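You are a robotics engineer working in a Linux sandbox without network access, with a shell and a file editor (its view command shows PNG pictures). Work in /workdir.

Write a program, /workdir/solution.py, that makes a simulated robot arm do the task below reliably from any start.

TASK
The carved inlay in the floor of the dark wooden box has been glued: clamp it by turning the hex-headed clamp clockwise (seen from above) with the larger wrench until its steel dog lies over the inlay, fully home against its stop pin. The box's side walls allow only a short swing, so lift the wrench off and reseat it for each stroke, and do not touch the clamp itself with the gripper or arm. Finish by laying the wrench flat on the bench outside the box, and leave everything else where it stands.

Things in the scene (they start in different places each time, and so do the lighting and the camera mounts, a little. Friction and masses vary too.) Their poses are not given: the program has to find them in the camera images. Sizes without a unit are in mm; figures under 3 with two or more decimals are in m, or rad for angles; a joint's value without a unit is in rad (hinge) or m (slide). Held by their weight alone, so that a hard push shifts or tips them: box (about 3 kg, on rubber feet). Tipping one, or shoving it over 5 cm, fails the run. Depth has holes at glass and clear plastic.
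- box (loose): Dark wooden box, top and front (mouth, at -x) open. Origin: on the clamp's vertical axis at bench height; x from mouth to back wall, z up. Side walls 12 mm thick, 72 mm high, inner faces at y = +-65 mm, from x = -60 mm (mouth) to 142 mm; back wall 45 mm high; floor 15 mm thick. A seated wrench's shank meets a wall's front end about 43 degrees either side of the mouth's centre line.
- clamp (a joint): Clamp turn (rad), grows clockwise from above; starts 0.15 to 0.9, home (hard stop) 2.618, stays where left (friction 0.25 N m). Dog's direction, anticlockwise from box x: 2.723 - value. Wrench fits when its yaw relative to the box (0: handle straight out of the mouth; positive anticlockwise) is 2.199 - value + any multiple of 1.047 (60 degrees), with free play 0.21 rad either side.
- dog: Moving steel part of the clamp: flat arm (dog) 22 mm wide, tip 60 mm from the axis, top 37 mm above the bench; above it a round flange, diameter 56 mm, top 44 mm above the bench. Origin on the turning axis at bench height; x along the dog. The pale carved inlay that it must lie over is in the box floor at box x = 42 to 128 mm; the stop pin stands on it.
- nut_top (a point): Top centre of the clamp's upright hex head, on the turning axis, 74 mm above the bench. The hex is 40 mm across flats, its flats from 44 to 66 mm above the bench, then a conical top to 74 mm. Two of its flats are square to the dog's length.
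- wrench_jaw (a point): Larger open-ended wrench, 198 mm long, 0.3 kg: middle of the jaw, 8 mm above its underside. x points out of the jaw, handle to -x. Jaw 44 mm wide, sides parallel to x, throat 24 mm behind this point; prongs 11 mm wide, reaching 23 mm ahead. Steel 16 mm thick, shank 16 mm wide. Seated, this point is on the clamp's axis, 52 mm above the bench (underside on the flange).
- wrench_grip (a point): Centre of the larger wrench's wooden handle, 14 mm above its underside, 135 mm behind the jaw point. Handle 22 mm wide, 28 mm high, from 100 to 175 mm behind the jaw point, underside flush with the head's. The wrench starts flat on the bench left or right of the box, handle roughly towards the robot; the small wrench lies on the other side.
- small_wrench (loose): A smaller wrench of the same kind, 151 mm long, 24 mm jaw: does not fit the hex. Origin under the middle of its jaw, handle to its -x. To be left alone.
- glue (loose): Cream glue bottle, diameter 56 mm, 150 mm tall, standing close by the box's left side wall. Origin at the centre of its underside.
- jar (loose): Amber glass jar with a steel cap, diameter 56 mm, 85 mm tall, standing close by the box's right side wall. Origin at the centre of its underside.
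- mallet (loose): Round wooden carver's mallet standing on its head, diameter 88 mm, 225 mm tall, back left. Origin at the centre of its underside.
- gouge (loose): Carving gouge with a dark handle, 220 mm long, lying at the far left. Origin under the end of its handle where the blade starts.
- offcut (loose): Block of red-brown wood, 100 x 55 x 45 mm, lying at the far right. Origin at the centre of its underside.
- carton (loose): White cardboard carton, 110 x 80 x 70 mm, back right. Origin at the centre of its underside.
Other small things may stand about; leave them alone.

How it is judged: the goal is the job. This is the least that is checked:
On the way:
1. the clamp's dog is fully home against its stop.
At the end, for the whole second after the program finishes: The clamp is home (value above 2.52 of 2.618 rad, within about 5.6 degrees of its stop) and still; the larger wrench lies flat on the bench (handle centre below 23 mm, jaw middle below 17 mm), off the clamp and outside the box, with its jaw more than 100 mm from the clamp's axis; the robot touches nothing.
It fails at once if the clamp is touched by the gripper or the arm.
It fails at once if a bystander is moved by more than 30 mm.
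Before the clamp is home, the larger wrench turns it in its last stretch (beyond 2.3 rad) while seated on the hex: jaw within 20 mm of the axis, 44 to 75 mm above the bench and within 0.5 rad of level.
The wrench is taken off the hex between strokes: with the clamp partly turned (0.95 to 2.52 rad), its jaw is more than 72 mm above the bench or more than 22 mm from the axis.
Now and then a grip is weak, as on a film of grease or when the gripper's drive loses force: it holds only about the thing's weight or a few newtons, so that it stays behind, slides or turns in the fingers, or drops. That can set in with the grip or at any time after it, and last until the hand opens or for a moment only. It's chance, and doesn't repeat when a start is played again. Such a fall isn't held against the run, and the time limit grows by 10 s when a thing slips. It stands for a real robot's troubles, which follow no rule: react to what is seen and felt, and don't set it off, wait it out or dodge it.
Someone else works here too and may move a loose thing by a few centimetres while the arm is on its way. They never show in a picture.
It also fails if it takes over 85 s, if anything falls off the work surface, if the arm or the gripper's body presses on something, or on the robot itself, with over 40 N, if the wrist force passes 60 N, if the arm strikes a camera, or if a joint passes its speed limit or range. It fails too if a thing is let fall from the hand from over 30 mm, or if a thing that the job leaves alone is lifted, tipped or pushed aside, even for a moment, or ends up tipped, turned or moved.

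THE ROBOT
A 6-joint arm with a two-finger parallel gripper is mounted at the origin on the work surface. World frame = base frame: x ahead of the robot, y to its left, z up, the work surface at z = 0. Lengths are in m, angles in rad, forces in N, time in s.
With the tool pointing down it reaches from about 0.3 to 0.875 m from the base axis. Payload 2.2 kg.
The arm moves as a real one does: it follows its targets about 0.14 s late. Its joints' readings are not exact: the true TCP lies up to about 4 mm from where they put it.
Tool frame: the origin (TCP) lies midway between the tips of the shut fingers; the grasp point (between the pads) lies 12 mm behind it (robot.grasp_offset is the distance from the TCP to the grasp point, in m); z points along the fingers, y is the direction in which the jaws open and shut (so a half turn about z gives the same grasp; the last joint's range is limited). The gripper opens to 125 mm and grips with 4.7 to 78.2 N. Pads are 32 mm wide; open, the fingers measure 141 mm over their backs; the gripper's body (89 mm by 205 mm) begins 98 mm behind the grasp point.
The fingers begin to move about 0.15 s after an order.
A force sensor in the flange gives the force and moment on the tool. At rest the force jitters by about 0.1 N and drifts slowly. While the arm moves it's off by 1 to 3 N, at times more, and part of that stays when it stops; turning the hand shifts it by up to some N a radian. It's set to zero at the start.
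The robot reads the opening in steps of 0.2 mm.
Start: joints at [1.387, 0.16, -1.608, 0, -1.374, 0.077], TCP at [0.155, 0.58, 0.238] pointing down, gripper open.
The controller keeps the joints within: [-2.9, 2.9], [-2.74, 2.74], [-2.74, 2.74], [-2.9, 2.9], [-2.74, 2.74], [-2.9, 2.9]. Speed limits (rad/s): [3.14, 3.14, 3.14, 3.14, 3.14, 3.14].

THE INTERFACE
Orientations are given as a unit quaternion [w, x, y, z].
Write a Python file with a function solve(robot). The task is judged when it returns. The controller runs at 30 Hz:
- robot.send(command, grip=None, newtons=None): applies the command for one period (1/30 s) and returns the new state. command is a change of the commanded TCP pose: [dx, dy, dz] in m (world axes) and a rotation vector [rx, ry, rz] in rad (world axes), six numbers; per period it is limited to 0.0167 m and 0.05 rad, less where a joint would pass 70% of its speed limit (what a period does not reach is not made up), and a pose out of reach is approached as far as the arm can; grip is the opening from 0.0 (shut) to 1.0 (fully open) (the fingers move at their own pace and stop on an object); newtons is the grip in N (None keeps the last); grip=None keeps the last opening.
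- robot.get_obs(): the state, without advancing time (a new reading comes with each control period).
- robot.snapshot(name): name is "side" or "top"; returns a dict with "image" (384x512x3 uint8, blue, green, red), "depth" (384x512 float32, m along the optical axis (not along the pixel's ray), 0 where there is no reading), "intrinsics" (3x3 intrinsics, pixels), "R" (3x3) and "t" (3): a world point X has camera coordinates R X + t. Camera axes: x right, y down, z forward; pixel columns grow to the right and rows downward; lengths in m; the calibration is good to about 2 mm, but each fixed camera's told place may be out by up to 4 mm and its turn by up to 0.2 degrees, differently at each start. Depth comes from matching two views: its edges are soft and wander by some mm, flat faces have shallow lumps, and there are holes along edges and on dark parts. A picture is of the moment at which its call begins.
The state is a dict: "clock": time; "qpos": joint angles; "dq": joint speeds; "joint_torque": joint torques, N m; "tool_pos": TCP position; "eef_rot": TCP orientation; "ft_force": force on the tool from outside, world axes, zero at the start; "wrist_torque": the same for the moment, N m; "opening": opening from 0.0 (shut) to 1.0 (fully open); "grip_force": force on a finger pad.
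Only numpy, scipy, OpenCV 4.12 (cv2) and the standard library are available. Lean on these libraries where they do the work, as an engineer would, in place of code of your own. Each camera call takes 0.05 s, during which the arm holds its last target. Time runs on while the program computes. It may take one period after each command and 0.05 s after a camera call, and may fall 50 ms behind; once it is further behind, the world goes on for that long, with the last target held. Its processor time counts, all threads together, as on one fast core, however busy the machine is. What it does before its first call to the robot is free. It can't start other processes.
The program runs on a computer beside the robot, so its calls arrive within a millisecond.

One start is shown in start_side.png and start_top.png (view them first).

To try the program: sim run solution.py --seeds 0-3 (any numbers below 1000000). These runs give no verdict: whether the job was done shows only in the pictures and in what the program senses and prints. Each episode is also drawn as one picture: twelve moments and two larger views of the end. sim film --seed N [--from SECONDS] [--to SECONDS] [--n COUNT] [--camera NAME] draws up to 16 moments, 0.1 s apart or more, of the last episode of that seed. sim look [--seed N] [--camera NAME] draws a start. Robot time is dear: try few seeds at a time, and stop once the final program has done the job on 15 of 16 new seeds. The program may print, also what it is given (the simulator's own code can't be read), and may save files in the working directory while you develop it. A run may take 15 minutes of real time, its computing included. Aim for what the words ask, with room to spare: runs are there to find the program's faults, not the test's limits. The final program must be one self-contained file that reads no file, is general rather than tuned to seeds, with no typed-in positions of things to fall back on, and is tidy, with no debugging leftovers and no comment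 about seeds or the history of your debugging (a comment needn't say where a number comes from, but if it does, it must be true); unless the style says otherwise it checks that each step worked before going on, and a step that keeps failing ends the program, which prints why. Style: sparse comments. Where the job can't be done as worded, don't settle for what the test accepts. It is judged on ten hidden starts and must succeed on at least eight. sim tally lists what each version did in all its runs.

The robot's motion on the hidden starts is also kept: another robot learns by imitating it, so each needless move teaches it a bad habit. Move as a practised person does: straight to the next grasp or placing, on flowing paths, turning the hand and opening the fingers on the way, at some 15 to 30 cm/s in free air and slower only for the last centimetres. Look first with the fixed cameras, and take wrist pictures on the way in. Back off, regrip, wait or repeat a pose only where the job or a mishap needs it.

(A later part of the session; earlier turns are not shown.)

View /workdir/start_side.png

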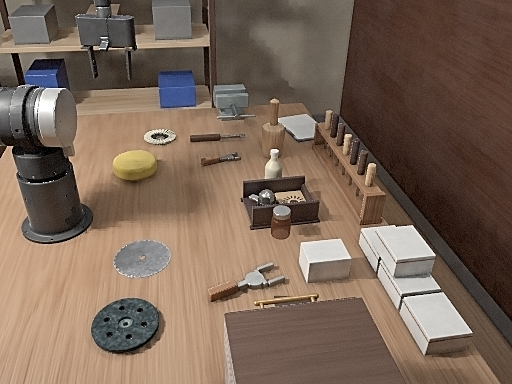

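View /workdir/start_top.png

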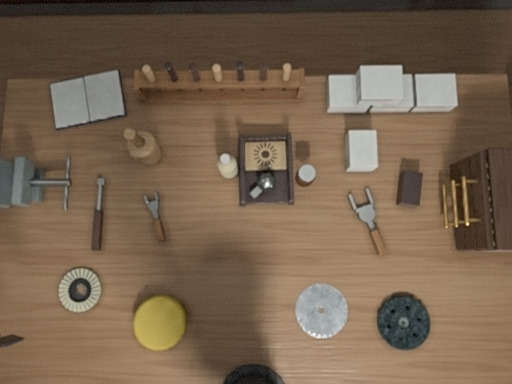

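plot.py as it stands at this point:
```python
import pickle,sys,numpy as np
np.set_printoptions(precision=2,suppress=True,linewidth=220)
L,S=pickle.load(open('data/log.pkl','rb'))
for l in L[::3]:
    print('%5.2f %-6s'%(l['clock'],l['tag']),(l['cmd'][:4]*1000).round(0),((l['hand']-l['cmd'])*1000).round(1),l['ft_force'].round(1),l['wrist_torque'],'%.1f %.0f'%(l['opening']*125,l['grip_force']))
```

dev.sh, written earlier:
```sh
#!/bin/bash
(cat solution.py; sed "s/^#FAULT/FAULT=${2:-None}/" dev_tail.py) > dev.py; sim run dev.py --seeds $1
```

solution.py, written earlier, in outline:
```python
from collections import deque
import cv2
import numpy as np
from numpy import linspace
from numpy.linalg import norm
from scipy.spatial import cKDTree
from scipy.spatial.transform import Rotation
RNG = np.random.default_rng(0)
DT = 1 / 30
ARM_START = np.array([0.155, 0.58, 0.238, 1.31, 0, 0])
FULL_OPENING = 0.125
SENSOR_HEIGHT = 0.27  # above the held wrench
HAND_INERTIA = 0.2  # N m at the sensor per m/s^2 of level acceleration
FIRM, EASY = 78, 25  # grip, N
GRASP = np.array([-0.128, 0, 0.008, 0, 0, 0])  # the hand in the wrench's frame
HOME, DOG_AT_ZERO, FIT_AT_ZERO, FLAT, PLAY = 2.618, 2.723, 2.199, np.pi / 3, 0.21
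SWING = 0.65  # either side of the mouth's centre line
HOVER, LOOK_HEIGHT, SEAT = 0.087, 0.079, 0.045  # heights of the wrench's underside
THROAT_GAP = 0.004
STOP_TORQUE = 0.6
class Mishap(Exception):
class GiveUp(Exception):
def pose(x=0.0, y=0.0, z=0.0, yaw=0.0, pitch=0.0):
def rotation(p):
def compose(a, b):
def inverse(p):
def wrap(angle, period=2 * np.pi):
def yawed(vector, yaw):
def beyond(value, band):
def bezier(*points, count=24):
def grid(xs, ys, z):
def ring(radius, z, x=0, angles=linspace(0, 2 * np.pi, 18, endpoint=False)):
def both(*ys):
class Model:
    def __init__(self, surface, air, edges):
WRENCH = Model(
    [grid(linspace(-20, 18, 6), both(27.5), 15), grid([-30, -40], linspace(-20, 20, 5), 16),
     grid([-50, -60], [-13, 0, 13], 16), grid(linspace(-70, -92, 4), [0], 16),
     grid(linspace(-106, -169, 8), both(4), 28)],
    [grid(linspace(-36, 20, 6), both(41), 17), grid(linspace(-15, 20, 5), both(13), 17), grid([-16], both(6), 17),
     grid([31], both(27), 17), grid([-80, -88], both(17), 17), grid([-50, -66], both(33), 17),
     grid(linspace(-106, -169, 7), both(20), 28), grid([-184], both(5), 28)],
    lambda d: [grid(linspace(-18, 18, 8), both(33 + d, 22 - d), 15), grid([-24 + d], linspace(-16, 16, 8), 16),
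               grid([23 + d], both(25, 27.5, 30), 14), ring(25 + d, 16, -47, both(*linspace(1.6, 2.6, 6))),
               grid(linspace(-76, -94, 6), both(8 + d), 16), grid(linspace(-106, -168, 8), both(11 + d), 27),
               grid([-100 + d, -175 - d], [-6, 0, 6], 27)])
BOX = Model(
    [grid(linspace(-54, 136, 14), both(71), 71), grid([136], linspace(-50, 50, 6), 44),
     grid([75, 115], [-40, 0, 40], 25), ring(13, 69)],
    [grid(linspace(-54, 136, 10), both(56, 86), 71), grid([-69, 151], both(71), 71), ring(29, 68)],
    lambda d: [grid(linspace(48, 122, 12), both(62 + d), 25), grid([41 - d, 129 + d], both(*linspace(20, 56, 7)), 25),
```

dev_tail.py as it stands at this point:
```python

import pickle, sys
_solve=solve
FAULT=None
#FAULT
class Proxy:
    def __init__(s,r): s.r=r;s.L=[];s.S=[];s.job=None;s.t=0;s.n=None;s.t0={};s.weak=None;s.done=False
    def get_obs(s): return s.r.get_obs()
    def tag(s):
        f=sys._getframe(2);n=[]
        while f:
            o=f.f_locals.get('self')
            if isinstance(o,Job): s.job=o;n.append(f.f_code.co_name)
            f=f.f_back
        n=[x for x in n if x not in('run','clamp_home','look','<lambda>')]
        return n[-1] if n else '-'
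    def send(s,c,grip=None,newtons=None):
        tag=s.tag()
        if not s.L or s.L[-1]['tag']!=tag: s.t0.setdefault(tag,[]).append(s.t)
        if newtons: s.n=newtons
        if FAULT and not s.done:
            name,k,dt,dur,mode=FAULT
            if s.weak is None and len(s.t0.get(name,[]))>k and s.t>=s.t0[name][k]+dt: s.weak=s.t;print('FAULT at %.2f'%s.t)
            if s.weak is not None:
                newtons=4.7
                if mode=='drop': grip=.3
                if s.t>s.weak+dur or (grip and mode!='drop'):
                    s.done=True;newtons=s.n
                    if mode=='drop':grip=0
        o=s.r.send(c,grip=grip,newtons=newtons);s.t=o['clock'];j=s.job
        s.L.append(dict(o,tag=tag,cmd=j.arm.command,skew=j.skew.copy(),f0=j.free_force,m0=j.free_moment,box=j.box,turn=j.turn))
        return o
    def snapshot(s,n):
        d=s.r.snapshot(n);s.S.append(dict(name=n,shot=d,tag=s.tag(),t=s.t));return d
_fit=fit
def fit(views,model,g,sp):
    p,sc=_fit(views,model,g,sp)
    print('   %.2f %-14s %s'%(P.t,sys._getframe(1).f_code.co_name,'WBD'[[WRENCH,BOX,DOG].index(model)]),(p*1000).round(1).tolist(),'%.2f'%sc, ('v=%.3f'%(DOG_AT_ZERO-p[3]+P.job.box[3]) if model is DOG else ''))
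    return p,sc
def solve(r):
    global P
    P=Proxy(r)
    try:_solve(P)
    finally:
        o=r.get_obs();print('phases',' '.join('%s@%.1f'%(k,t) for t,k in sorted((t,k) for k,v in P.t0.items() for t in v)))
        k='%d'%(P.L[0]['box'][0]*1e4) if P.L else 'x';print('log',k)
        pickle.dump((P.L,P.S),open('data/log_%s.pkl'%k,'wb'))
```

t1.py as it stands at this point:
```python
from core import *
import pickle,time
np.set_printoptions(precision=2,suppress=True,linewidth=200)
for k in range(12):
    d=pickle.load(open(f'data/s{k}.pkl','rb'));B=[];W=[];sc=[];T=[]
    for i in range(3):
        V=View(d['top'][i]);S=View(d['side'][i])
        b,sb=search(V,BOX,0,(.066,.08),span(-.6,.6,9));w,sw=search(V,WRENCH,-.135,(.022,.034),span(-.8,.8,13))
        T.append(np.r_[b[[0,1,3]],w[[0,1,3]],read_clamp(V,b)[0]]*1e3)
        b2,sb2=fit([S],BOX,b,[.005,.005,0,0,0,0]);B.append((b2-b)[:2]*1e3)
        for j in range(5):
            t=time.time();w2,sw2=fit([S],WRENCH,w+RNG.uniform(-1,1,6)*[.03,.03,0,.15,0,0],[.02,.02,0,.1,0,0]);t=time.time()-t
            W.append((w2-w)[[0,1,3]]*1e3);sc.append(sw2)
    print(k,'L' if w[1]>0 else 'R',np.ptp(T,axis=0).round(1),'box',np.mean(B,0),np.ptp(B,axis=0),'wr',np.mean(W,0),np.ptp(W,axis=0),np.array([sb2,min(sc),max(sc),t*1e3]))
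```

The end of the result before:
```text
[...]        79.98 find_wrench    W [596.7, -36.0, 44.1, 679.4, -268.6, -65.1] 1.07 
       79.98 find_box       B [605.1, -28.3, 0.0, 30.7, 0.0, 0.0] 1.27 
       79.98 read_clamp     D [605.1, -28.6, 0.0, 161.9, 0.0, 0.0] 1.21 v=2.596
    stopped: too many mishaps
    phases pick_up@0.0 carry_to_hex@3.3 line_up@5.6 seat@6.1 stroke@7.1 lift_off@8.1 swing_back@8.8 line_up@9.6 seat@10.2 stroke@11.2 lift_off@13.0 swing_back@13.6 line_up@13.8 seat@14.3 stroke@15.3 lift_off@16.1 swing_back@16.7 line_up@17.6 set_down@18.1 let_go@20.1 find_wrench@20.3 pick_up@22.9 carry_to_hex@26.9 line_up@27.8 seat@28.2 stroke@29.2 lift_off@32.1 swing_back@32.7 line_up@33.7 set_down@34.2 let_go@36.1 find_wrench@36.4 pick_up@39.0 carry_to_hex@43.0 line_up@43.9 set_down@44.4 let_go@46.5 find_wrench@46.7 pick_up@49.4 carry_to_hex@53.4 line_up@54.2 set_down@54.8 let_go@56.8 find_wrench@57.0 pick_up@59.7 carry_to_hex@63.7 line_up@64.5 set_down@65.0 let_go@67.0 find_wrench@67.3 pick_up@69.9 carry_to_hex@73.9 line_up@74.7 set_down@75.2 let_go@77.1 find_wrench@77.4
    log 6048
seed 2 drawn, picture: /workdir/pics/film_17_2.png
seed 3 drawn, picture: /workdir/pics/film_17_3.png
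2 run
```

```bash
cd /workdir; rm -f data/log*; python3 - <<'E'
s=open('dev_tail.py').read()
s=s.replace("pickle.dump((P.L,P.S),open('data/log_%s.pkl'%k,'wb'))","pickle.dump(P.L,open('data/log_%s.pkl'%k,'wb'));pickle.dump(P.S[:22],open('data/shots_%s.pkl'%k,'wb'))")
s=s.replace("        tag=s.tag()\n","        tag=s.tag()\n        if s.t>float(TMAX): raise GiveUp('dev limit')\n").replace("#FAULT","#FAULT\n#TMAX")
open('dev_tail.py','w').write(s)
E
sed -i 's|/" dev_tail.py|/;s/^#TMAX/TMAX=${3:-85}/" dev_tail.py|' dev.sh
cat > t3.py <<'E'
from solution import *
import pickle
np.set_printoptions(precision=1,suppress=True,linewidth=200)
ds=np.arange(-5,5.1,.5)
G={'side+':lambda d:grid(linspace(48,122,12),[62+d],25),'side-':lambda d:grid(linspace(48,122,12),[-62-d],25),'near':lambda d:grid([41-d],both(*linspace(20,56,7)),25),'far':lambda d:grid([129+d],both(*linspace(20,56,7)),25),'dot':lambda d:ring(12+d,25,90),'w+':lambda d:grid(linspace(-50,130,10),[76+d],71),'w-':lambda d:grid(linspace(-50,130,10),[-76-d],71),'dx+':lambda d:ring(12+d,25,90,[-.3,0,.3]),'dx-':lambda d:ring(12+d,25,90,[2.84,3.14,3.44])}
print(list(G))
for k in range(12):
    d=pickle.load(open(f'data/s{k}.pkl','rb'));V=View(d['top'][0]);b=find_standing(V,BOX,[0,0,.073],linspace(-.7,.7,11),'')
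    o=[]
    for n,g in G.items():
        def c(d):
            u,v,_=V.project(b[None],g(d));return cv2.remap(V.colour,u,v,cv2.INTER_CUBIC)[0]
        pr=np.array([norm(c(x-1.5)-c(x+1.5),axis=1).mean() for x in ds]);o.append('%4.1f(%.1f)'%(ds[pr.argmax()],pr.max()))
    print(k,(b[[1,3]]*1e3),*o)
E
python3 t3.py; ./dev.sh 2 None 17.2 | tail -4
cat > plot.py <<'E'
import pickle,sys,numpy as np
from solution import *
np.set_printoptions(precision=2,suppress=True,linewidth=220,sign=' ',floatmode='fixed')
L=pickle.load(open('data/log_%s.pkl'%sys.argv[1],'rb'))
for l in [l for l in L if float(sys.argv[2])<l['clock']<float(sys.argv[3])][::int(sys.argv[4])]:
    h=np.r_[l['tool_pos'],(Rotation.from_quat(l['eef_rot'],scalar_first=True)*Arm.UPSIDE_DOWN).as_euler('ZYX')]
    print('%5.2f %-8s'%(l['clock'],l['tag'][:8]),'%4.0f %4.0f %5.1f psi %.3f'%(*(h[:3]*1e3),h[3]-l['box'][3]),'sk %4.1f %4.1f %4.1f'%tuple(l['skew'][:3]*1e3),'F %5.1f %5.1f %5.1f'%tuple(yawed(l['ft_force']-l['f0'],-h[3])),yawed(l['wrist_torque'],-h[3]),'%.1f %.0f'%(l['opening']*125,l['grip_force']))
E
python3 plot.py 6178 7.6 17.2 2
```

```text
['side+', 'side-', 'near', 'far', 'dot', 'w+', 'w-', 'dx+', 'dx-']
0 [ -25.3 -245.3] -0.5(4.2) -0.5(4.0)  0.0(4.5)  0.5(4.3) -0.5(3.6) -0.5(1.2) -1.0(2.0) -1.0(3.4) -1.0(3.1)
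1 [ 52.6 218.9] -1.5(2.8) -0.5(3.6)  0.0(4.9)  0.0(3.6) -0.5(3.7)  4.0(1.5)  0.5(1.4) -2.0(4.1)  0.0(3.9)
2 [ -20.3 -212.1]  0.0(4.2)  0.0(4.5) -0.5(4.9)  1.0(3.6) -1.0(4.1)  3.5(1.2)  4.0(1.5) -1.0(4.1) -1.0(3.3)
3 [-28.2  30.6]  0.0(4.0)  0.5(4.6)  0.0(4.3)  1.0(3.6) -1.0(3.9)  5.0(1.5)  2.5(1.0) -1.5(4.2) -1.0(3.1)
4 [   1.3 -215.4] -1.0(3.8)  0.0(4.1)  0.0(4.7)  1.0(3.7) -1.0(3.8)  0.5(1.2)  5.0(1.9) -1.0(3.9) -1.0(3.0)
5 [  34.  -114.4] -0.5(3.3) -0.5(3.7) -0.5(4.7)  0.5(3.5) -0.5(4.0)  0.5(1.0)  5.0(1.8) -1.0(3.7) -0.5(3.5)
6 [-14.2 -58.7] -1.5(3.2)  0.0(3.0) -1.0(3.6)  0.0(2.9) -0.5(3.8) -1.0(1.1)  4.0(1.7) -1.0(3.9)  0.0(3.3)
7 [  43.4 -141.2]  0.0(3.9) -0.5(3.1)  0.5(5.0)  1.0(3.7) -0.5(4.5)  5.0(1.2)  1.5(1.4) -0.5(4.8) -2.0(4.2)
8 [ 52.2 129.4]  0.0(4.3)  1.0(5.3)  0.5(5.0)  0.5(3.7) -0.5(3.9) -0.5(1.8)  4.5(1.7) -1.0(4.3) -1.0(2.6)
9 [-21.4 131.2]  0.0(3.3)  0.0(4.2)  0.0(4.8)  1.0(3.6) -1.0(4.3)  5.0(1.7)  0.5(1.0) -1.0(4.2) -1.5(4.2)
10 [ -37.9 -157.5]  0.0(4.0) -0.5(4.5)  0.0(4.3)  0.5(3.4) -0.5(4.0)  3.5(1.0)  2.0(1.3) -1.0(4.1) -1.0(3.3)
11 [   1.1 -231.7]  0.0(4.6)  0.5(4.8)  0.0(5.0)  0.0(3.9) -1.0(4.2)  1.0(1.7)  5.0(2.5) -1.0(4.4) -0.5(3.4)
    phases pick_up@0.0 carry_to_hex@5.0 line_up@7.2 seat@7.7 stroke@8.7 lift_off@10.4 swing_back@11.1 line_up@11.9 seat@12.4 stroke@13.4 lift_off@16.3 swing_back@16.9
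    log 6178
seed 2 drawn, picture: /workdir/pics/film_18_2.png
1 run
 7.63 line_up   490  -61  91.0 psi 0.534 sk  0.0  0.0  0.0 F  -1.4  -0.9  -0.2 [-0.04  0.11 -0.01] 21.6 77
 7.80 seat      491  -61  88.3 psi 0.533 sk  0.4  1.2 -3.6 F  -0.7   1.0  -0.5 [-0.04  0.14 -0.00] 21.6 77
 7.87 seat      491  -61  87.9 psi 0.533 sk  0.4  1.2 -3.6 F  -1.1   0.8  -0.2 [-0.02  0.15 -0.01] 21.6 77
 7.93 seat      492  -61  87.6 psi 0.533 sk  0.4  1.2 -3.6 F  -0.7   0.2   0.1 [-0.02  0.11  0.00] 21.6 77
 8.00 seat      492  -62  87.1 psi 0.533 sk  0.4  1.2 -3.6 F  -0.4   0.1   0.3 [-0.03  0.13 -0.04] 21.6 77
 8.07 seat      492  -62  86.6 psi 0.534 sk  0.4  1.2 -3.6 F  -0.5   1.3   0.8 [-0.03  0.16 -0.01] 21.6 77
 8.13 seat      492  -63  86.0 psi 0.534 sk  0.4  1.2 -3.6 F  -0.9   0.8   0.8 [-0.04  0.14 -0.02] 21.6 77
 8.20 seat      493  -63  85.0 psi 0.534 sk  0.4  1.2 -3.6 F  -0.5   0.6   0.2 [-0.03  0.17 -0.02] 21.6 77
 8.27 seat      494  -64  83.3 psi 0.534 sk  0.4  1.2 -3.6 F  -1.4   0.6   0.2 [-0.03  0.12 -0.02] 21.6 77
 8.33 seat      494  -64  80.5 psi 0.534 sk  0.4  1.2 -3.6 F   0.2   0.1   0.6 [-0.05  0.07 -0.00] 21.6 77
 8.40 seat      493  -64  76.7 psi 0.534 sk  0.4  1.2 -3.6 F   0.1   0.5   0.0 [-0.02  0.15 -0.01] 21.6 77
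 8.47 seat      493  -64  72.8 psi 0.534 sk  0.4  1.2 -3.6 F  -0.2  -0.4  -0.2 [-0.02  0.17 -0.01] 21.6 77
 8.53 seat      492  -64  69.2 psi 0.535 sk  0.4  1.2 -3.6 F  -0.3   0.7   0.1 [-0.01  0.17 -0.01] 21.6 77
 8.60 seat      492  -64  65.9 psi 0.535 sk  0.4  1.2 -3.6 F   0.0   0.0  -0.5 [-0.03  0.13 -0.01] 21.6 77
 8.67 seat      492  -64  62.6 psi 0.535 sk  0.4  1.2 -3.6 F   0.0   0.6   0.2 [-0.04  0.15 -0.02] 21.6 77
 8.73 stroke    492  -64  59.3 psi 0.535 sk  0.4  1.2 -3.6 F   0.5  -0.0  -1.4 [-0.02  0.10 -0.01] 21.6 77
 8.80 stroke    492  -64  56.7 psi 0.534 sk  0.4  1.2 -3.6 F  -0.0  -0.6  -0.2 [-0.03  0.16  0.01] 21.6 77
 8.87 stroke    491  -64  55.9 psi 0.526 sk  0.4  1.2 -3.6 F  -0.4   0.4   0.5 [-0.07  0.18  0.01] 21.6 77
 8.93 stroke    491  -62  55.6 psi 0.507 sk  0.4  1.2 -3.6 F   0.2  -0.3  -0.6 [-0.17  0.09  0.01] 21.6 77
 9.00 stroke    490  -58  55.4 psi 0.476 sk  0.4  1.2 -3.6 F  -2.0   0.1  -0.1 [ 0.02  0.17  0.05] 21.6 77
 9.07 stroke    488  -53  55.3 psi 0.433 sk  0.4  1.2 -3.6 F  -1.0   0.4  -0.5 [ 0.12  0.18  0.11] 21.6 77
 9.13 stroke    487  -46  55.3 psi 0.384 sk  0.4  1.2 -3.6 F  -1.9  -0.3  -1.1 [ 0.21  0.21  0.10] 21.6 77
 9.20 stroke    486  -39  55.4 psi 0.330 sk  0.4  1.2 -3.6 F  -0.5   1.9  -2.0 [ 0.23  0.18  0.12] 21.6 77
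 9.27 stroke    486  -32  55.5 psi 0.276 sk  0.4  1.1 -3.6 F  -0.5  -0.7  -1.1 [-0.16  0.18  0.24] 21.6 77
 9.33 stroke    485  -24  55.5 psi 0.220 sk  0.4  1.1 -3.6 F   0.1  -0.5  -0.6 [-0.18  0.15  0.20] 21.6 77
 9.40 stroke    486  -17  55.5 psi 0.164 sk  0.4  1.2 -3.6 F  -0.8  -0.0  -0.2 [-0.19  0.12  0.20] 21.6 77
 9.47 stroke    486   -9  55.6 psi 0.107 sk  0.4  1.2 -3.6 F   0.5   0.1  -1.7 [-0.15 -0.08  0.22] 21.6 77
 9.53 stroke    487   -2  55.4 psi 0.051 sk  0.4  1.2 -3.6 F   0.6  -1.0  -1.1 [-0.15 -0.33  0.21] 21.6 77
 9.60 stroke    489    5  55.4 psi -0.005 sk  0.3  1.2 -3.6 F   1.5  -1.5  -2.0 [-0.11 -0.36  0.25] 21.6 77
 9.67 stroke    491   13  55.4 psi -0.062 sk  0.3  1.2 -3.6 F   0.7   0.5  -1.1 [-0.07 -0.33  0.26] 21.6 77
 9.73 stroke    493   20  55.4 psi -0.118 sk  0.2  1.2 -3.6 F   0.8  -1.0  -1.8 [-0.06 -0.30  0.27] 21.6 77
 9.80 stroke    496   27  55.3 psi -0.175 sk  0.2  1.2 -3.6 F  -0.0  -1.3  -1.0 [-0.06 -0.20  0.27] 21.6 77
 9.87 stroke    499   33  55.2 psi -0.231 sk  0.2  1.2 -3.6 F  -1.1  -0.5  -0.7 [-0.08 -0.13  0.28] 21.6 77
 9.93 stroke    502   40  55.2 psi -0.288 sk  0.2  1.2 -3.6 F  -0.7  -1.4  -0.1 [-0.10 -0.14  0.27] 21.6 77
10.00 stroke    506   46  55.2 psi -0.345 sk  0.2  1.2 -3.6 F  -2.2  -0.8   1.4 [-0.10 -0.16  0.26] 21.6 77
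10.07 stroke    510   53  55.1 psi -0.401 sk  0.2  1.2 -3.6 F  -0.4  -0.9   1.3 [-0.09 -0.21  0.29] 21.6 77
10.13 stroke    515   59  55.1 psi -0.458 sk  0.2  1.2 -3.6 F   0.1  -1.4   0.3 [-0.08 -0.25  0.29] 21.6 77
10.20 stroke    519   64  55.1 psi -0.513 sk  0.2  1.2 -3.6 F  -0.4  -1.5   0.4 [-0.12 -0.33  0.25] 21.6 77
10.27 stroke    524   69  55.0 psi -0.563 sk  0.2  1.2 -3.6 F   0.7  -0.8   0.3 [-0.19 -0.46  0.17] 21.6 77
10.33 stroke    528   73  54.9 psi -0.602 sk  0.1  1.2 -3.6 F   0.7  -1.0   0.4 [-0.29 -0.64  0.10] 21.6 77
10.40 stroke    530   75  54.9 psi -0.626 sk  0.1  1.3 -3.6 F   0.4  -1.8   1.0 [-0.31 -0.77  0.11] 21.6 77
10.52 lift_off  532   76  55.1 psi -0.644 sk  0.1  1.4 -3.6 F   1.6  -1.1  -0.5 [-0.09 -0.89  0.21] 21.6 77
10.58 lift_off  532   76  55.3 psi -0.646 sk  0.1  1.4 -3.6 F   3.3  -1.1  -1.6 [-0.01 -1.00  0.26] 21.6 77
10.65 lift_off  532   76  55.4 psi -0.646 sk  0.1  1.4 -3.6 F   3.5  -0.6  -1.9 [ 0.06 -1.12  0.23] 21.6 77
10.72 lift_off  532   76  55.5 psi -0.640 sk  0.1  1.4 -3.6 F   3.5  -0.8  -2.2 [-0.30 -1.14 -0.07] 21.6 77
10.78 lift_off  529   75  55.7 psi -0.622 sk  0.1  1.4 -3.6 F   2.0  -2.7  -1.2 [-0.58 -0.86 -0.20] 21.6 77
10.85 lift_off  526   73  55.8 psi -0.594 sk  0.1  1.4 -3.6 F  -0.1  -2.7  -0.4 [-0.40 -0.35 -0.15] 21.6 77
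10.92 lift_off  522   71  56.7 psi -0.564 sk  0.1  1.4 -3.6 F  -2.0  -1.3  -0.6 [-0.13  0.15 -0.04] 21.6 77
10.98 lift_off  519   69  59.6 psi -0.541 sk  0.1  1.4 -3.6 F  -1.9  -0.9  -1.3 [-0.08  0.14  0.01] 21.6 77
11.05 lift_off  518   68  64.8 psi -0.527 sk  0.1  1.4 -3.6 F  -2.6  -0.1  -0.1 [-0.10  0.10 -0.02] 21.6 77
11.12 swing_ba  517   67  71.3 psi -0.520 sk  0.1  1.4 -3.6 F  -3.1  -1.0  -0.0 [-0.00  0.05 -0.01] 21.6 77
11.18 swing_ba  517   67  78.2 psi -0.515 sk  0.1  1.4 -3.6 F  -2.2  -1.3  -0.7 [-0.07  0.16 -0.01] 21.6 77
11.25 swing_ba  517   66  85.8 psi -0.503 sk  0.1  1.4 -3.6 F  -2.7  -0.6   0.2 [ 0.07  0.09 -0.01] 21.6 77
11.32 swing_ba  517   64  92.3 psi -0.476 sk  0.1  1.4 -3.6 F  -2.4  -1.1   0.4 [ 0.10  0.14 -0.02] 21.6 77
11.38 swing_ba  515   59  97.2 psi -0.428 sk  0.1  1.4 -3.6 F  -1.0   0.1   0.4 [ 0.17  0.03 -0.03] 21.6 77
11.45 swing_ba  511   52  99.4 psi -0.362 sk  0.1  1.4 -3.6 F  -1.5   1.3   1.7 [ 0.10  0.08 -0.00] 21.6 77
11.52 swing_ba  504   43  99.6 psi -0.286 sk  0.1  1.4 -3.6 F  -2.0   0.4  -1.3 [-0.02  0.16 -0.02] 21.6 77
11.58 swing_ba  499   33  99.5 psi -0.205 sk  0.1  1.4 -3.6 F  -1.3  -0.0  -1.8 [-0.04  0.18 -0.00] 21.6 77
11.65 swing_ba  495   22  99.7 psi -0.121 sk  0.1  1.4 -3.6 F  -1.3  -0.4  -0.6 [-0.04  0.16 -0.00] 21.6 77
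11.72 swing_ba  492   12  99.8 psi -0.036 sk  0.1  1.4 -3.6 F  -1.3   2.1   0.4 [-0.03  0.17 -0.02] 21.6 77
11.78 swing_ba  490    0  99.8 psi 0.050 sk  0.1  1.4 -3.6 F  -1.7  -0.0   1.0 [-0.05  0.16 -0.00] 21.6 77
11.85 swing_ba  488  -11  99.8 psi 0.136 sk  0.1  1.4 -3.6 F  -0.7  -0.9   0.7 [-0.03  0.17 -0.01] 21.6 77
11.92 swing_ba  488  -22  99.8 psi 0.221 sk  0.1  1.4 -3.6 F  -0.4   0.7   0.4 [-0.00  0.10 -0.01] 21.6 77
11.98 line_up   488  -33  99.5 psi 0.307 sk  0.1  1.4 -3.6 F  -2.8   1.5   1.3 [-0.03  0.26 -0.01] 21.6 77
12.05 line_up   488  -44  99.0 psi 0.391 sk  0.1  1.4 -3.6 F  -1.5   0.3  -0.7 [-0.04  0.22 -0.01] 21.6 77
12.12 line_up   491  -55  99.0 psi 0.466 sk  0.1  1.4 -3.6 F  -0.3  -0.2  -1.7 [-0.09  0.13 -0.01] 21.6 77
12.18 line_up   493  -63  98.7 psi 0.525 sk  0.1  1.4 -3.6 F   0.8  -0.5   0.7 [-0.20  0.15  0.01] 21.6 77
12.25 line_up   494  -68  97.9 psi 0.564 sk  0.1  1.4 -3.6 F  -0.0  -1.1  -0.4 [-0.16  0.16 -0.01] 21.6 77
12.32 line_up   494  -71  96.7 psi 0.584 sk  0.1  1.4 -3.6 F  -0.5  -0.5  -0.1 [-0.10  0.15  0.00] 21.6 77
12.38 line_up   495  -72  95.4 psi 0.595 sk  0.1  1.4 -3.6 F  -0.9   0.6   0.4 [-0.08  0.16 -0.01] 21.6 77
12.55 seat      496  -72  92.8 psi 0.596 sk  0.3  1.6 -3.6 F   0.1   0.2  -0.6 [-0.05  0.13 -0.00] 21.6 77
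12.62 seat      496  -72  92.4 psi 0.597 sk  0.3  1.6 -3.6 F  -0.5   0.6  -0.2 [-0.01  0.17 -0.02] 21.6 77
12.68 seat      497  -72  91.9 psi 0.598 sk  0.3  1.6 -3.6 F  -0.3   0.5   0.9 [-0.04  0.12 -0.02] 21.6 77
12.75 seat      497  -72  90.9 psi 0.599 sk  0.3  1.6 -3.6 F   0.8   0.9   0.3 [-0.02  0.10 -0.02] 21.6 77
12.82 seat      496  -73  89.2 psi 0.601 sk  0.3  1.6 -3.6 F  -0.3   1.1   0.5 [-0.02  0.15 -0.03] 21.6 77
12.88 seat      496  -73  87.2 psi 0.602 sk  0.3  1.6 -3.6 F   0.4   1.4  -0.1 [-0.02  0.15 -0.02] 21.6 77
12.95 seat      496  -74  84.9 psi 0.602 sk  0.3  1.6 -3.6 F   0.6   0.2   0.3 [-0.03  0.15  0.01] 21.6 77
13.02 seat      496  -74  82.3 psi 0.603 sk  0.3  1.6 -3.6 F   0.2   0.9  -0.2 [-0.01  0.14 -0.01] 21.6 77
13.08 seat      496  -74  79.2 psi 0.603 sk  0.3  1.6 -3.6 F   0.2   0.5   0.1 [-0.03  0.14 -0.01] 21.6 77
13.15 seat      496  -74  75.7 psi 0.603 sk  0.3  1.6 -3.6 F   0.2   0.4   0.5 [-0.02  0.15 -0.01] 21.6 77
13.22 seat      496  -74  72.3 psi 0.603 sk  0.3  1.6 -3.6 F  -0.1   0.5  -0.4 [-0.02  0.15 -0.02] 21.6 77
13.28 seat      496  -74  69.0 psi 0.603 sk  0.3  1.6 -3.6 F   0.9   1.6   0.0 [-0.04  0.14 -0.01] 21.6 77
13.35 seat      496  -74  65.7 psi 0.603 sk  0.3  1.6 -3.6 F   0.3   0.3  -1.0 [-0.02  0.13 -0.00] 21.6 77
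13.42 seat      496  -74  62.4 psi 0.603 sk  0.3  1.6 -3.6 F  -0.5   0.2  -0.1 [-0.03  0.14 -0.02] 21.6 77
13.48 stroke    496  -74  59.2 psi 0.603 sk  0.3  1.6 -3.6 F   0.2   1.0  -0.0 [-0.04  0.10 -0.03] 21.6 77
13.55 stroke    495  -74  56.6 psi 0.602 sk  0.3  1.6 -3.6 F  -0.1   1.1  -1.0 [-0.02  0.16  0.00] 21.6 77
13.62 stroke    495  -74  55.7 psi 0.594 sk  0.3  1.6 -3.6 F   0.6   0.3  -0.6 [-0.03  0.18 -0.00] 21.6 77
13.68 stroke    494  -72  55.4 psi 0.579 sk  0.3  1.6 -3.6 F   0.8   1.3   0.0 [ 0.38  0.11  0.29] 21.6 77
13.75 stroke    492  -68  55.0 psi 0.548 sk  0.3  1.5 -3.6 F  -0.2   1.8  -0.7 [ 0.55  0.19  0.35] 21.6 77
13.82 stroke    490  -63  54.9 psi 0.505 sk  0.4  1.4 -3.6 F  -0.9   2.3  -0.3 [ 0.63  0.26  0.37] 21.6 77
13.88 stroke    488  -56  54.9 psi 0.455 sk  0.4  1.3 -3.6 F  -1.1   3.4  -0.1 [ 0.61  0.28  0.37] 21.6 77
13.95 stroke    487  -49  55.1 psi 0.402 sk  0.4  1.2 -3.6 F  -0.6   2.0  -0.4 [ 0.24  0.31  0.43] 21.6 77
14.02 stroke    486  -42  55.2 psi 0.346 sk  0.4  1.1 -3.6 F  -1.5   0.1  -1.6 [ 0.17  0.28  0.37] 21.6 77
14.08 stroke    485  -34  55.2 psi 0.290 sk  0.4  1.1 -3.6 F   0.2   0.8  -1.4 [ 0.14  0.30  0.35] 21.6 77
14.15 stroke    485  -27  55.2 psi 0.234 sk  0.4  1.1 -3.6 F   0.4   0.7  -1.2 [ 0.14  0.29  0.36] 21.6 77
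14.22 stroke    485  -19  55.3 psi 0.177 sk  0.4  1.0 -3.6 F  -1.5   1.2  -2.4 [ 0.12  0.28  0.35] 21.6 77
14.28 stroke    485  -12  55.3 psi 0.121 sk  0.4  1.0 -3.6 F  -1.0   1.7  -1.7 [ 0.17  0.19  0.37] 21.6 77
14.35 stroke    486   -5  55.2 psi 0.065 sk  0.4  1.0 -3.6 F   0.2   0.2  -2.2 [ 0.18 -0.07  0.38] 21.6 77
14.42 stroke    488    3  55.1 psi 0.009 sk  0.4  1.0 -3.6 F   1.2   1.2  -2.7 [ 0.23 -0.15  0.43] 21.6 77
14.48 stroke    489   10  55.1 psi -0.048 sk  0.4  1.0 -3.6 F   0.2   0.7  -1.0 [ 0.22 -0.07  0.44] 21.6 77
14.55 stroke    491   17  55.1 psi -0.104 sk  0.3  0.9 -3.6 F  -1.1   1.7  -2.2 [ 0.24 -0.02  0.43] 21.6 77
14.62 stroke    494   24  55.0 psi -0.161 sk  0.3  0.9 -3.6 F  -1.2   1.7  -1.1 [ 0.26  0.08  0.45] 21.6 77
14.68 stroke    497   31  55.0 psi -0.218 sk  0.3  0.8 -3.6 F  -1.1   1.4  -0.9 [ 0.23  0.16  0.43] 21.6 77
14.75 stroke    500   38  54.9 psi -0.274 sk  0.3  0.8 -3.6 F  -1.6   1.4  -0.3 [ 0.17  0.23  0.40] 21.6 77
14.82 stroke    504   44  54.9 psi -0.330 sk  0.3  0.8 -3.6 F  -1.9   0.3  -1.0 [ 0.14  0.17  0.38] 21.6 77
14.88 stroke    508   50  54.9 psi -0.382 sk  0.3  0.8 -3.6 F  -1.8   1.0  -1.2 [ 0.09  0.11  0.34] 21.6 77
14.95 stroke    511   55  54.8 psi -0.429 sk  0.3  0.8 -3.6 F  -1.6  -0.5  -0.4 [ 0.01  0.03  0.30] 21.6 77
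15.02 stroke    515   60  54.8 psi -0.470 sk  0.3  0.8 -3.6 F  -1.0  -0.9  -0.4 [ 0.02 -0.06  0.27] 21.6 77
15.08 stroke    518   63  54.8 psi -0.504 sk  0.3  0.8 -3.6 F  -1.7  -0.2  -0.4 [ 0.01 -0.11  0.27] 21.6 77
15.15 stroke    520   66  54.7 psi -0.532 sk  0.3  0.8 -3.6 F  -1.1   0.4  -0.0 [ 0.01 -0.15  0.29] 21.6 77
15.22 stroke    522   68  54.8 psi -0.554 sk  0.3  0.8 -3.6 F  -1.2   1.3  -1.3 [ 0.03 -0.16  0.29] 21.6 77
15.28 stroke    524   70  54.8 psi -0.572 sk  0.3  0.8 -3.6 F  -1.5   0.7  -0.2 [ 0.08 -0.17  0.33] 21.6 77
15.35 stroke    525   71  54.9 psi -0.587 sk  0.3  0.8 -3.6 F  -0.3   0.9  -1.0 [ 0.18 -0.25  0.37] 21.6 77
15.42 stroke    526   72  55.1 psi -0.600 sk  0.2  0.8 -3.6 F   1.2   1.2  -1.8 [ 0.19 -0.36  0.38] 21.6 77
15.48 stroke    528   73  55.2 psi -0.612 sk  0.2  0.8 -3.6 F   1.2   0.3  -1.6 [ 0.22 -0.50  0.36] 21.6 77
15.55 stroke    529   74  55.4 psi -0.623 sk  0.1  0.8 -3.6 F   1.8   0.5  -2.8 [ 0.20 -0.64  0.36] 21.6 77
15.62 stroke    530   75  55.5 psi -0.633 sk -0.1  1.0 -3.6 F   3.3   0.3  -3.7 [ 0.14 -0.72  0.37] 21.6 77
15.68 stroke    531   76  55.6 psi -0.644 sk -0.3  1.1 -3.6 F   3.7   0.8  -3.7 [ 0.12 -0.79  0.35] 21.6 77
15.75 stroke    532   77  55.6 psi -0.654 sk -0.4  1.3 -3.6 F   2.1  -0.2  -3.9 [ 0.14 -0.75  0.32] 21.6 77
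15.82 stroke    533   78  55.6 psi -0.664 sk -0.6  1.5 -3.6 F   1.3   0.5  -3.6 [ 0.16 -0.72  0.33] 21.6 77
15.88 stroke    534   79  55.6 psi -0.674 sk -0.8  1.6 -3.6 F   2.0   0.8  -3.0 [ 0.13 -0.67  0.33] 21.6 77
15.95 stroke    535   80  55.6 psi -0.684 sk -0.9  1.8 -3.6 F   2.6   0.2  -2.9 [ 0.09 -0.65  0.32] 21.6 77
16.02 stroke    536   80  55.7 psi -0.694 sk -1.0  1.9 -3.6 F   2.5  -0.5  -2.5 [ 0.08 -0.59  0.31] 21.6 77
16.08 stroke    537   81  55.7 psi -0.704 sk -1.1  2.0 -3.6 F   1.3  -0.1  -3.0 [ 0.08 -0.54  0.28] 21.6 77
16.15 stroke    538   82  55.7 psi -0.711 sk -1.2  2.2 -3.6 F   1.5  -0.5  -3.4 [ 0.04 -0.47  0.29] 21.6 77
16.22 stroke    538   82  55.7 psi -0.716 sk -1.3  2.3 -3.6 F   1.8  -0.3  -2.5 [ 0.03 -0.38  0.27] 21.6 77
16.28 stroke    538   82  55.7 psi -0.719 sk -1.4  2.4 -3.6 F   1.4  -0.0  -3.1 [ 0.03 -0.28  0.28] 21.6 77
16.40 lift_off  539   83  55.7 psi -0.720 sk -1.4  2.4 -3.6 F   0.5  -0.2  -3.2 [-0.02 -0.18  0.26] 21.6 77
16.47 lift_off  539   83  55.7 psi -0.720 sk -1.4  2.4 -3.6 F   0.6  -0.5  -3.1 [-0.03 -0.18  0.24] 21.6 77
16.53 lift_off  538   82  55.7 psi -0.716 sk -1.4  2.4 -3.6 F   0.6  -1.4  -2.8 [-0.25 -0.27 -0.04] 21.6 77
16.60 lift_off  537   82  55.9 psi -0.703 sk -1.4  2.4 -3.6 F  -0.8  -2.8  -1.7 [-0.55 -0.07 -0.31] 21.6 77
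16.67 lift_off  534   80  55.9 psi -0.678 sk -1.4  2.4 -3.6 F  -2.2  -1.4  -3.4 [-0.41  0.28 -0.20] 21.6 77
16.73 lift_off  531   78  56.9 psi -0.649 sk -1.4  2.4 -3.6 F  -2.2  -2.4  -2.1 [-0.27  0.26 -0.09] 21.6 77
16.80 lift_off  529   75  60.2 psi -0.627 sk -1.4  2.4 -3.6 F  -2.5  -1.6  -2.0 [-0.21  0.11 -0.07] 21.6 77
16.87 lift_off  528   74  65.6 psi -0.612 sk -1.4  2.4 -3.6 F  -1.7  -2.1  -1.2 [-0.24  0.14 -0.09] 21.6 77
16.93 swing_ba  527   73  72.0 psi -0.604 sk -1.4  2.4 -3.6 F  -1.5  -1.4   0.1 [-0.11  0.06 -0.05] 21.6 77
17.00 swing_ba  526   73  78.8 psi -0.599 sk -1.4  2.4 -3.6 F  -1.6  -0.1  -1.9 [-0.01  0.14 -0.01] 21.6 77
17.07 swing_ba  526   72  86.2 psi -0.587 sk -1.4  2.4 -3.6 F  -2.2   1.7  -0.3 [ 0.06  0.10 -0.00] 21.6 77
17.13 swing_ba  526   70  92.6 psi -0.560 sk -1.4  2.4 -3.6 F  -2.8   0.2  -1.1 [ 0.06  0.18 -0.01] 21.6 77
```

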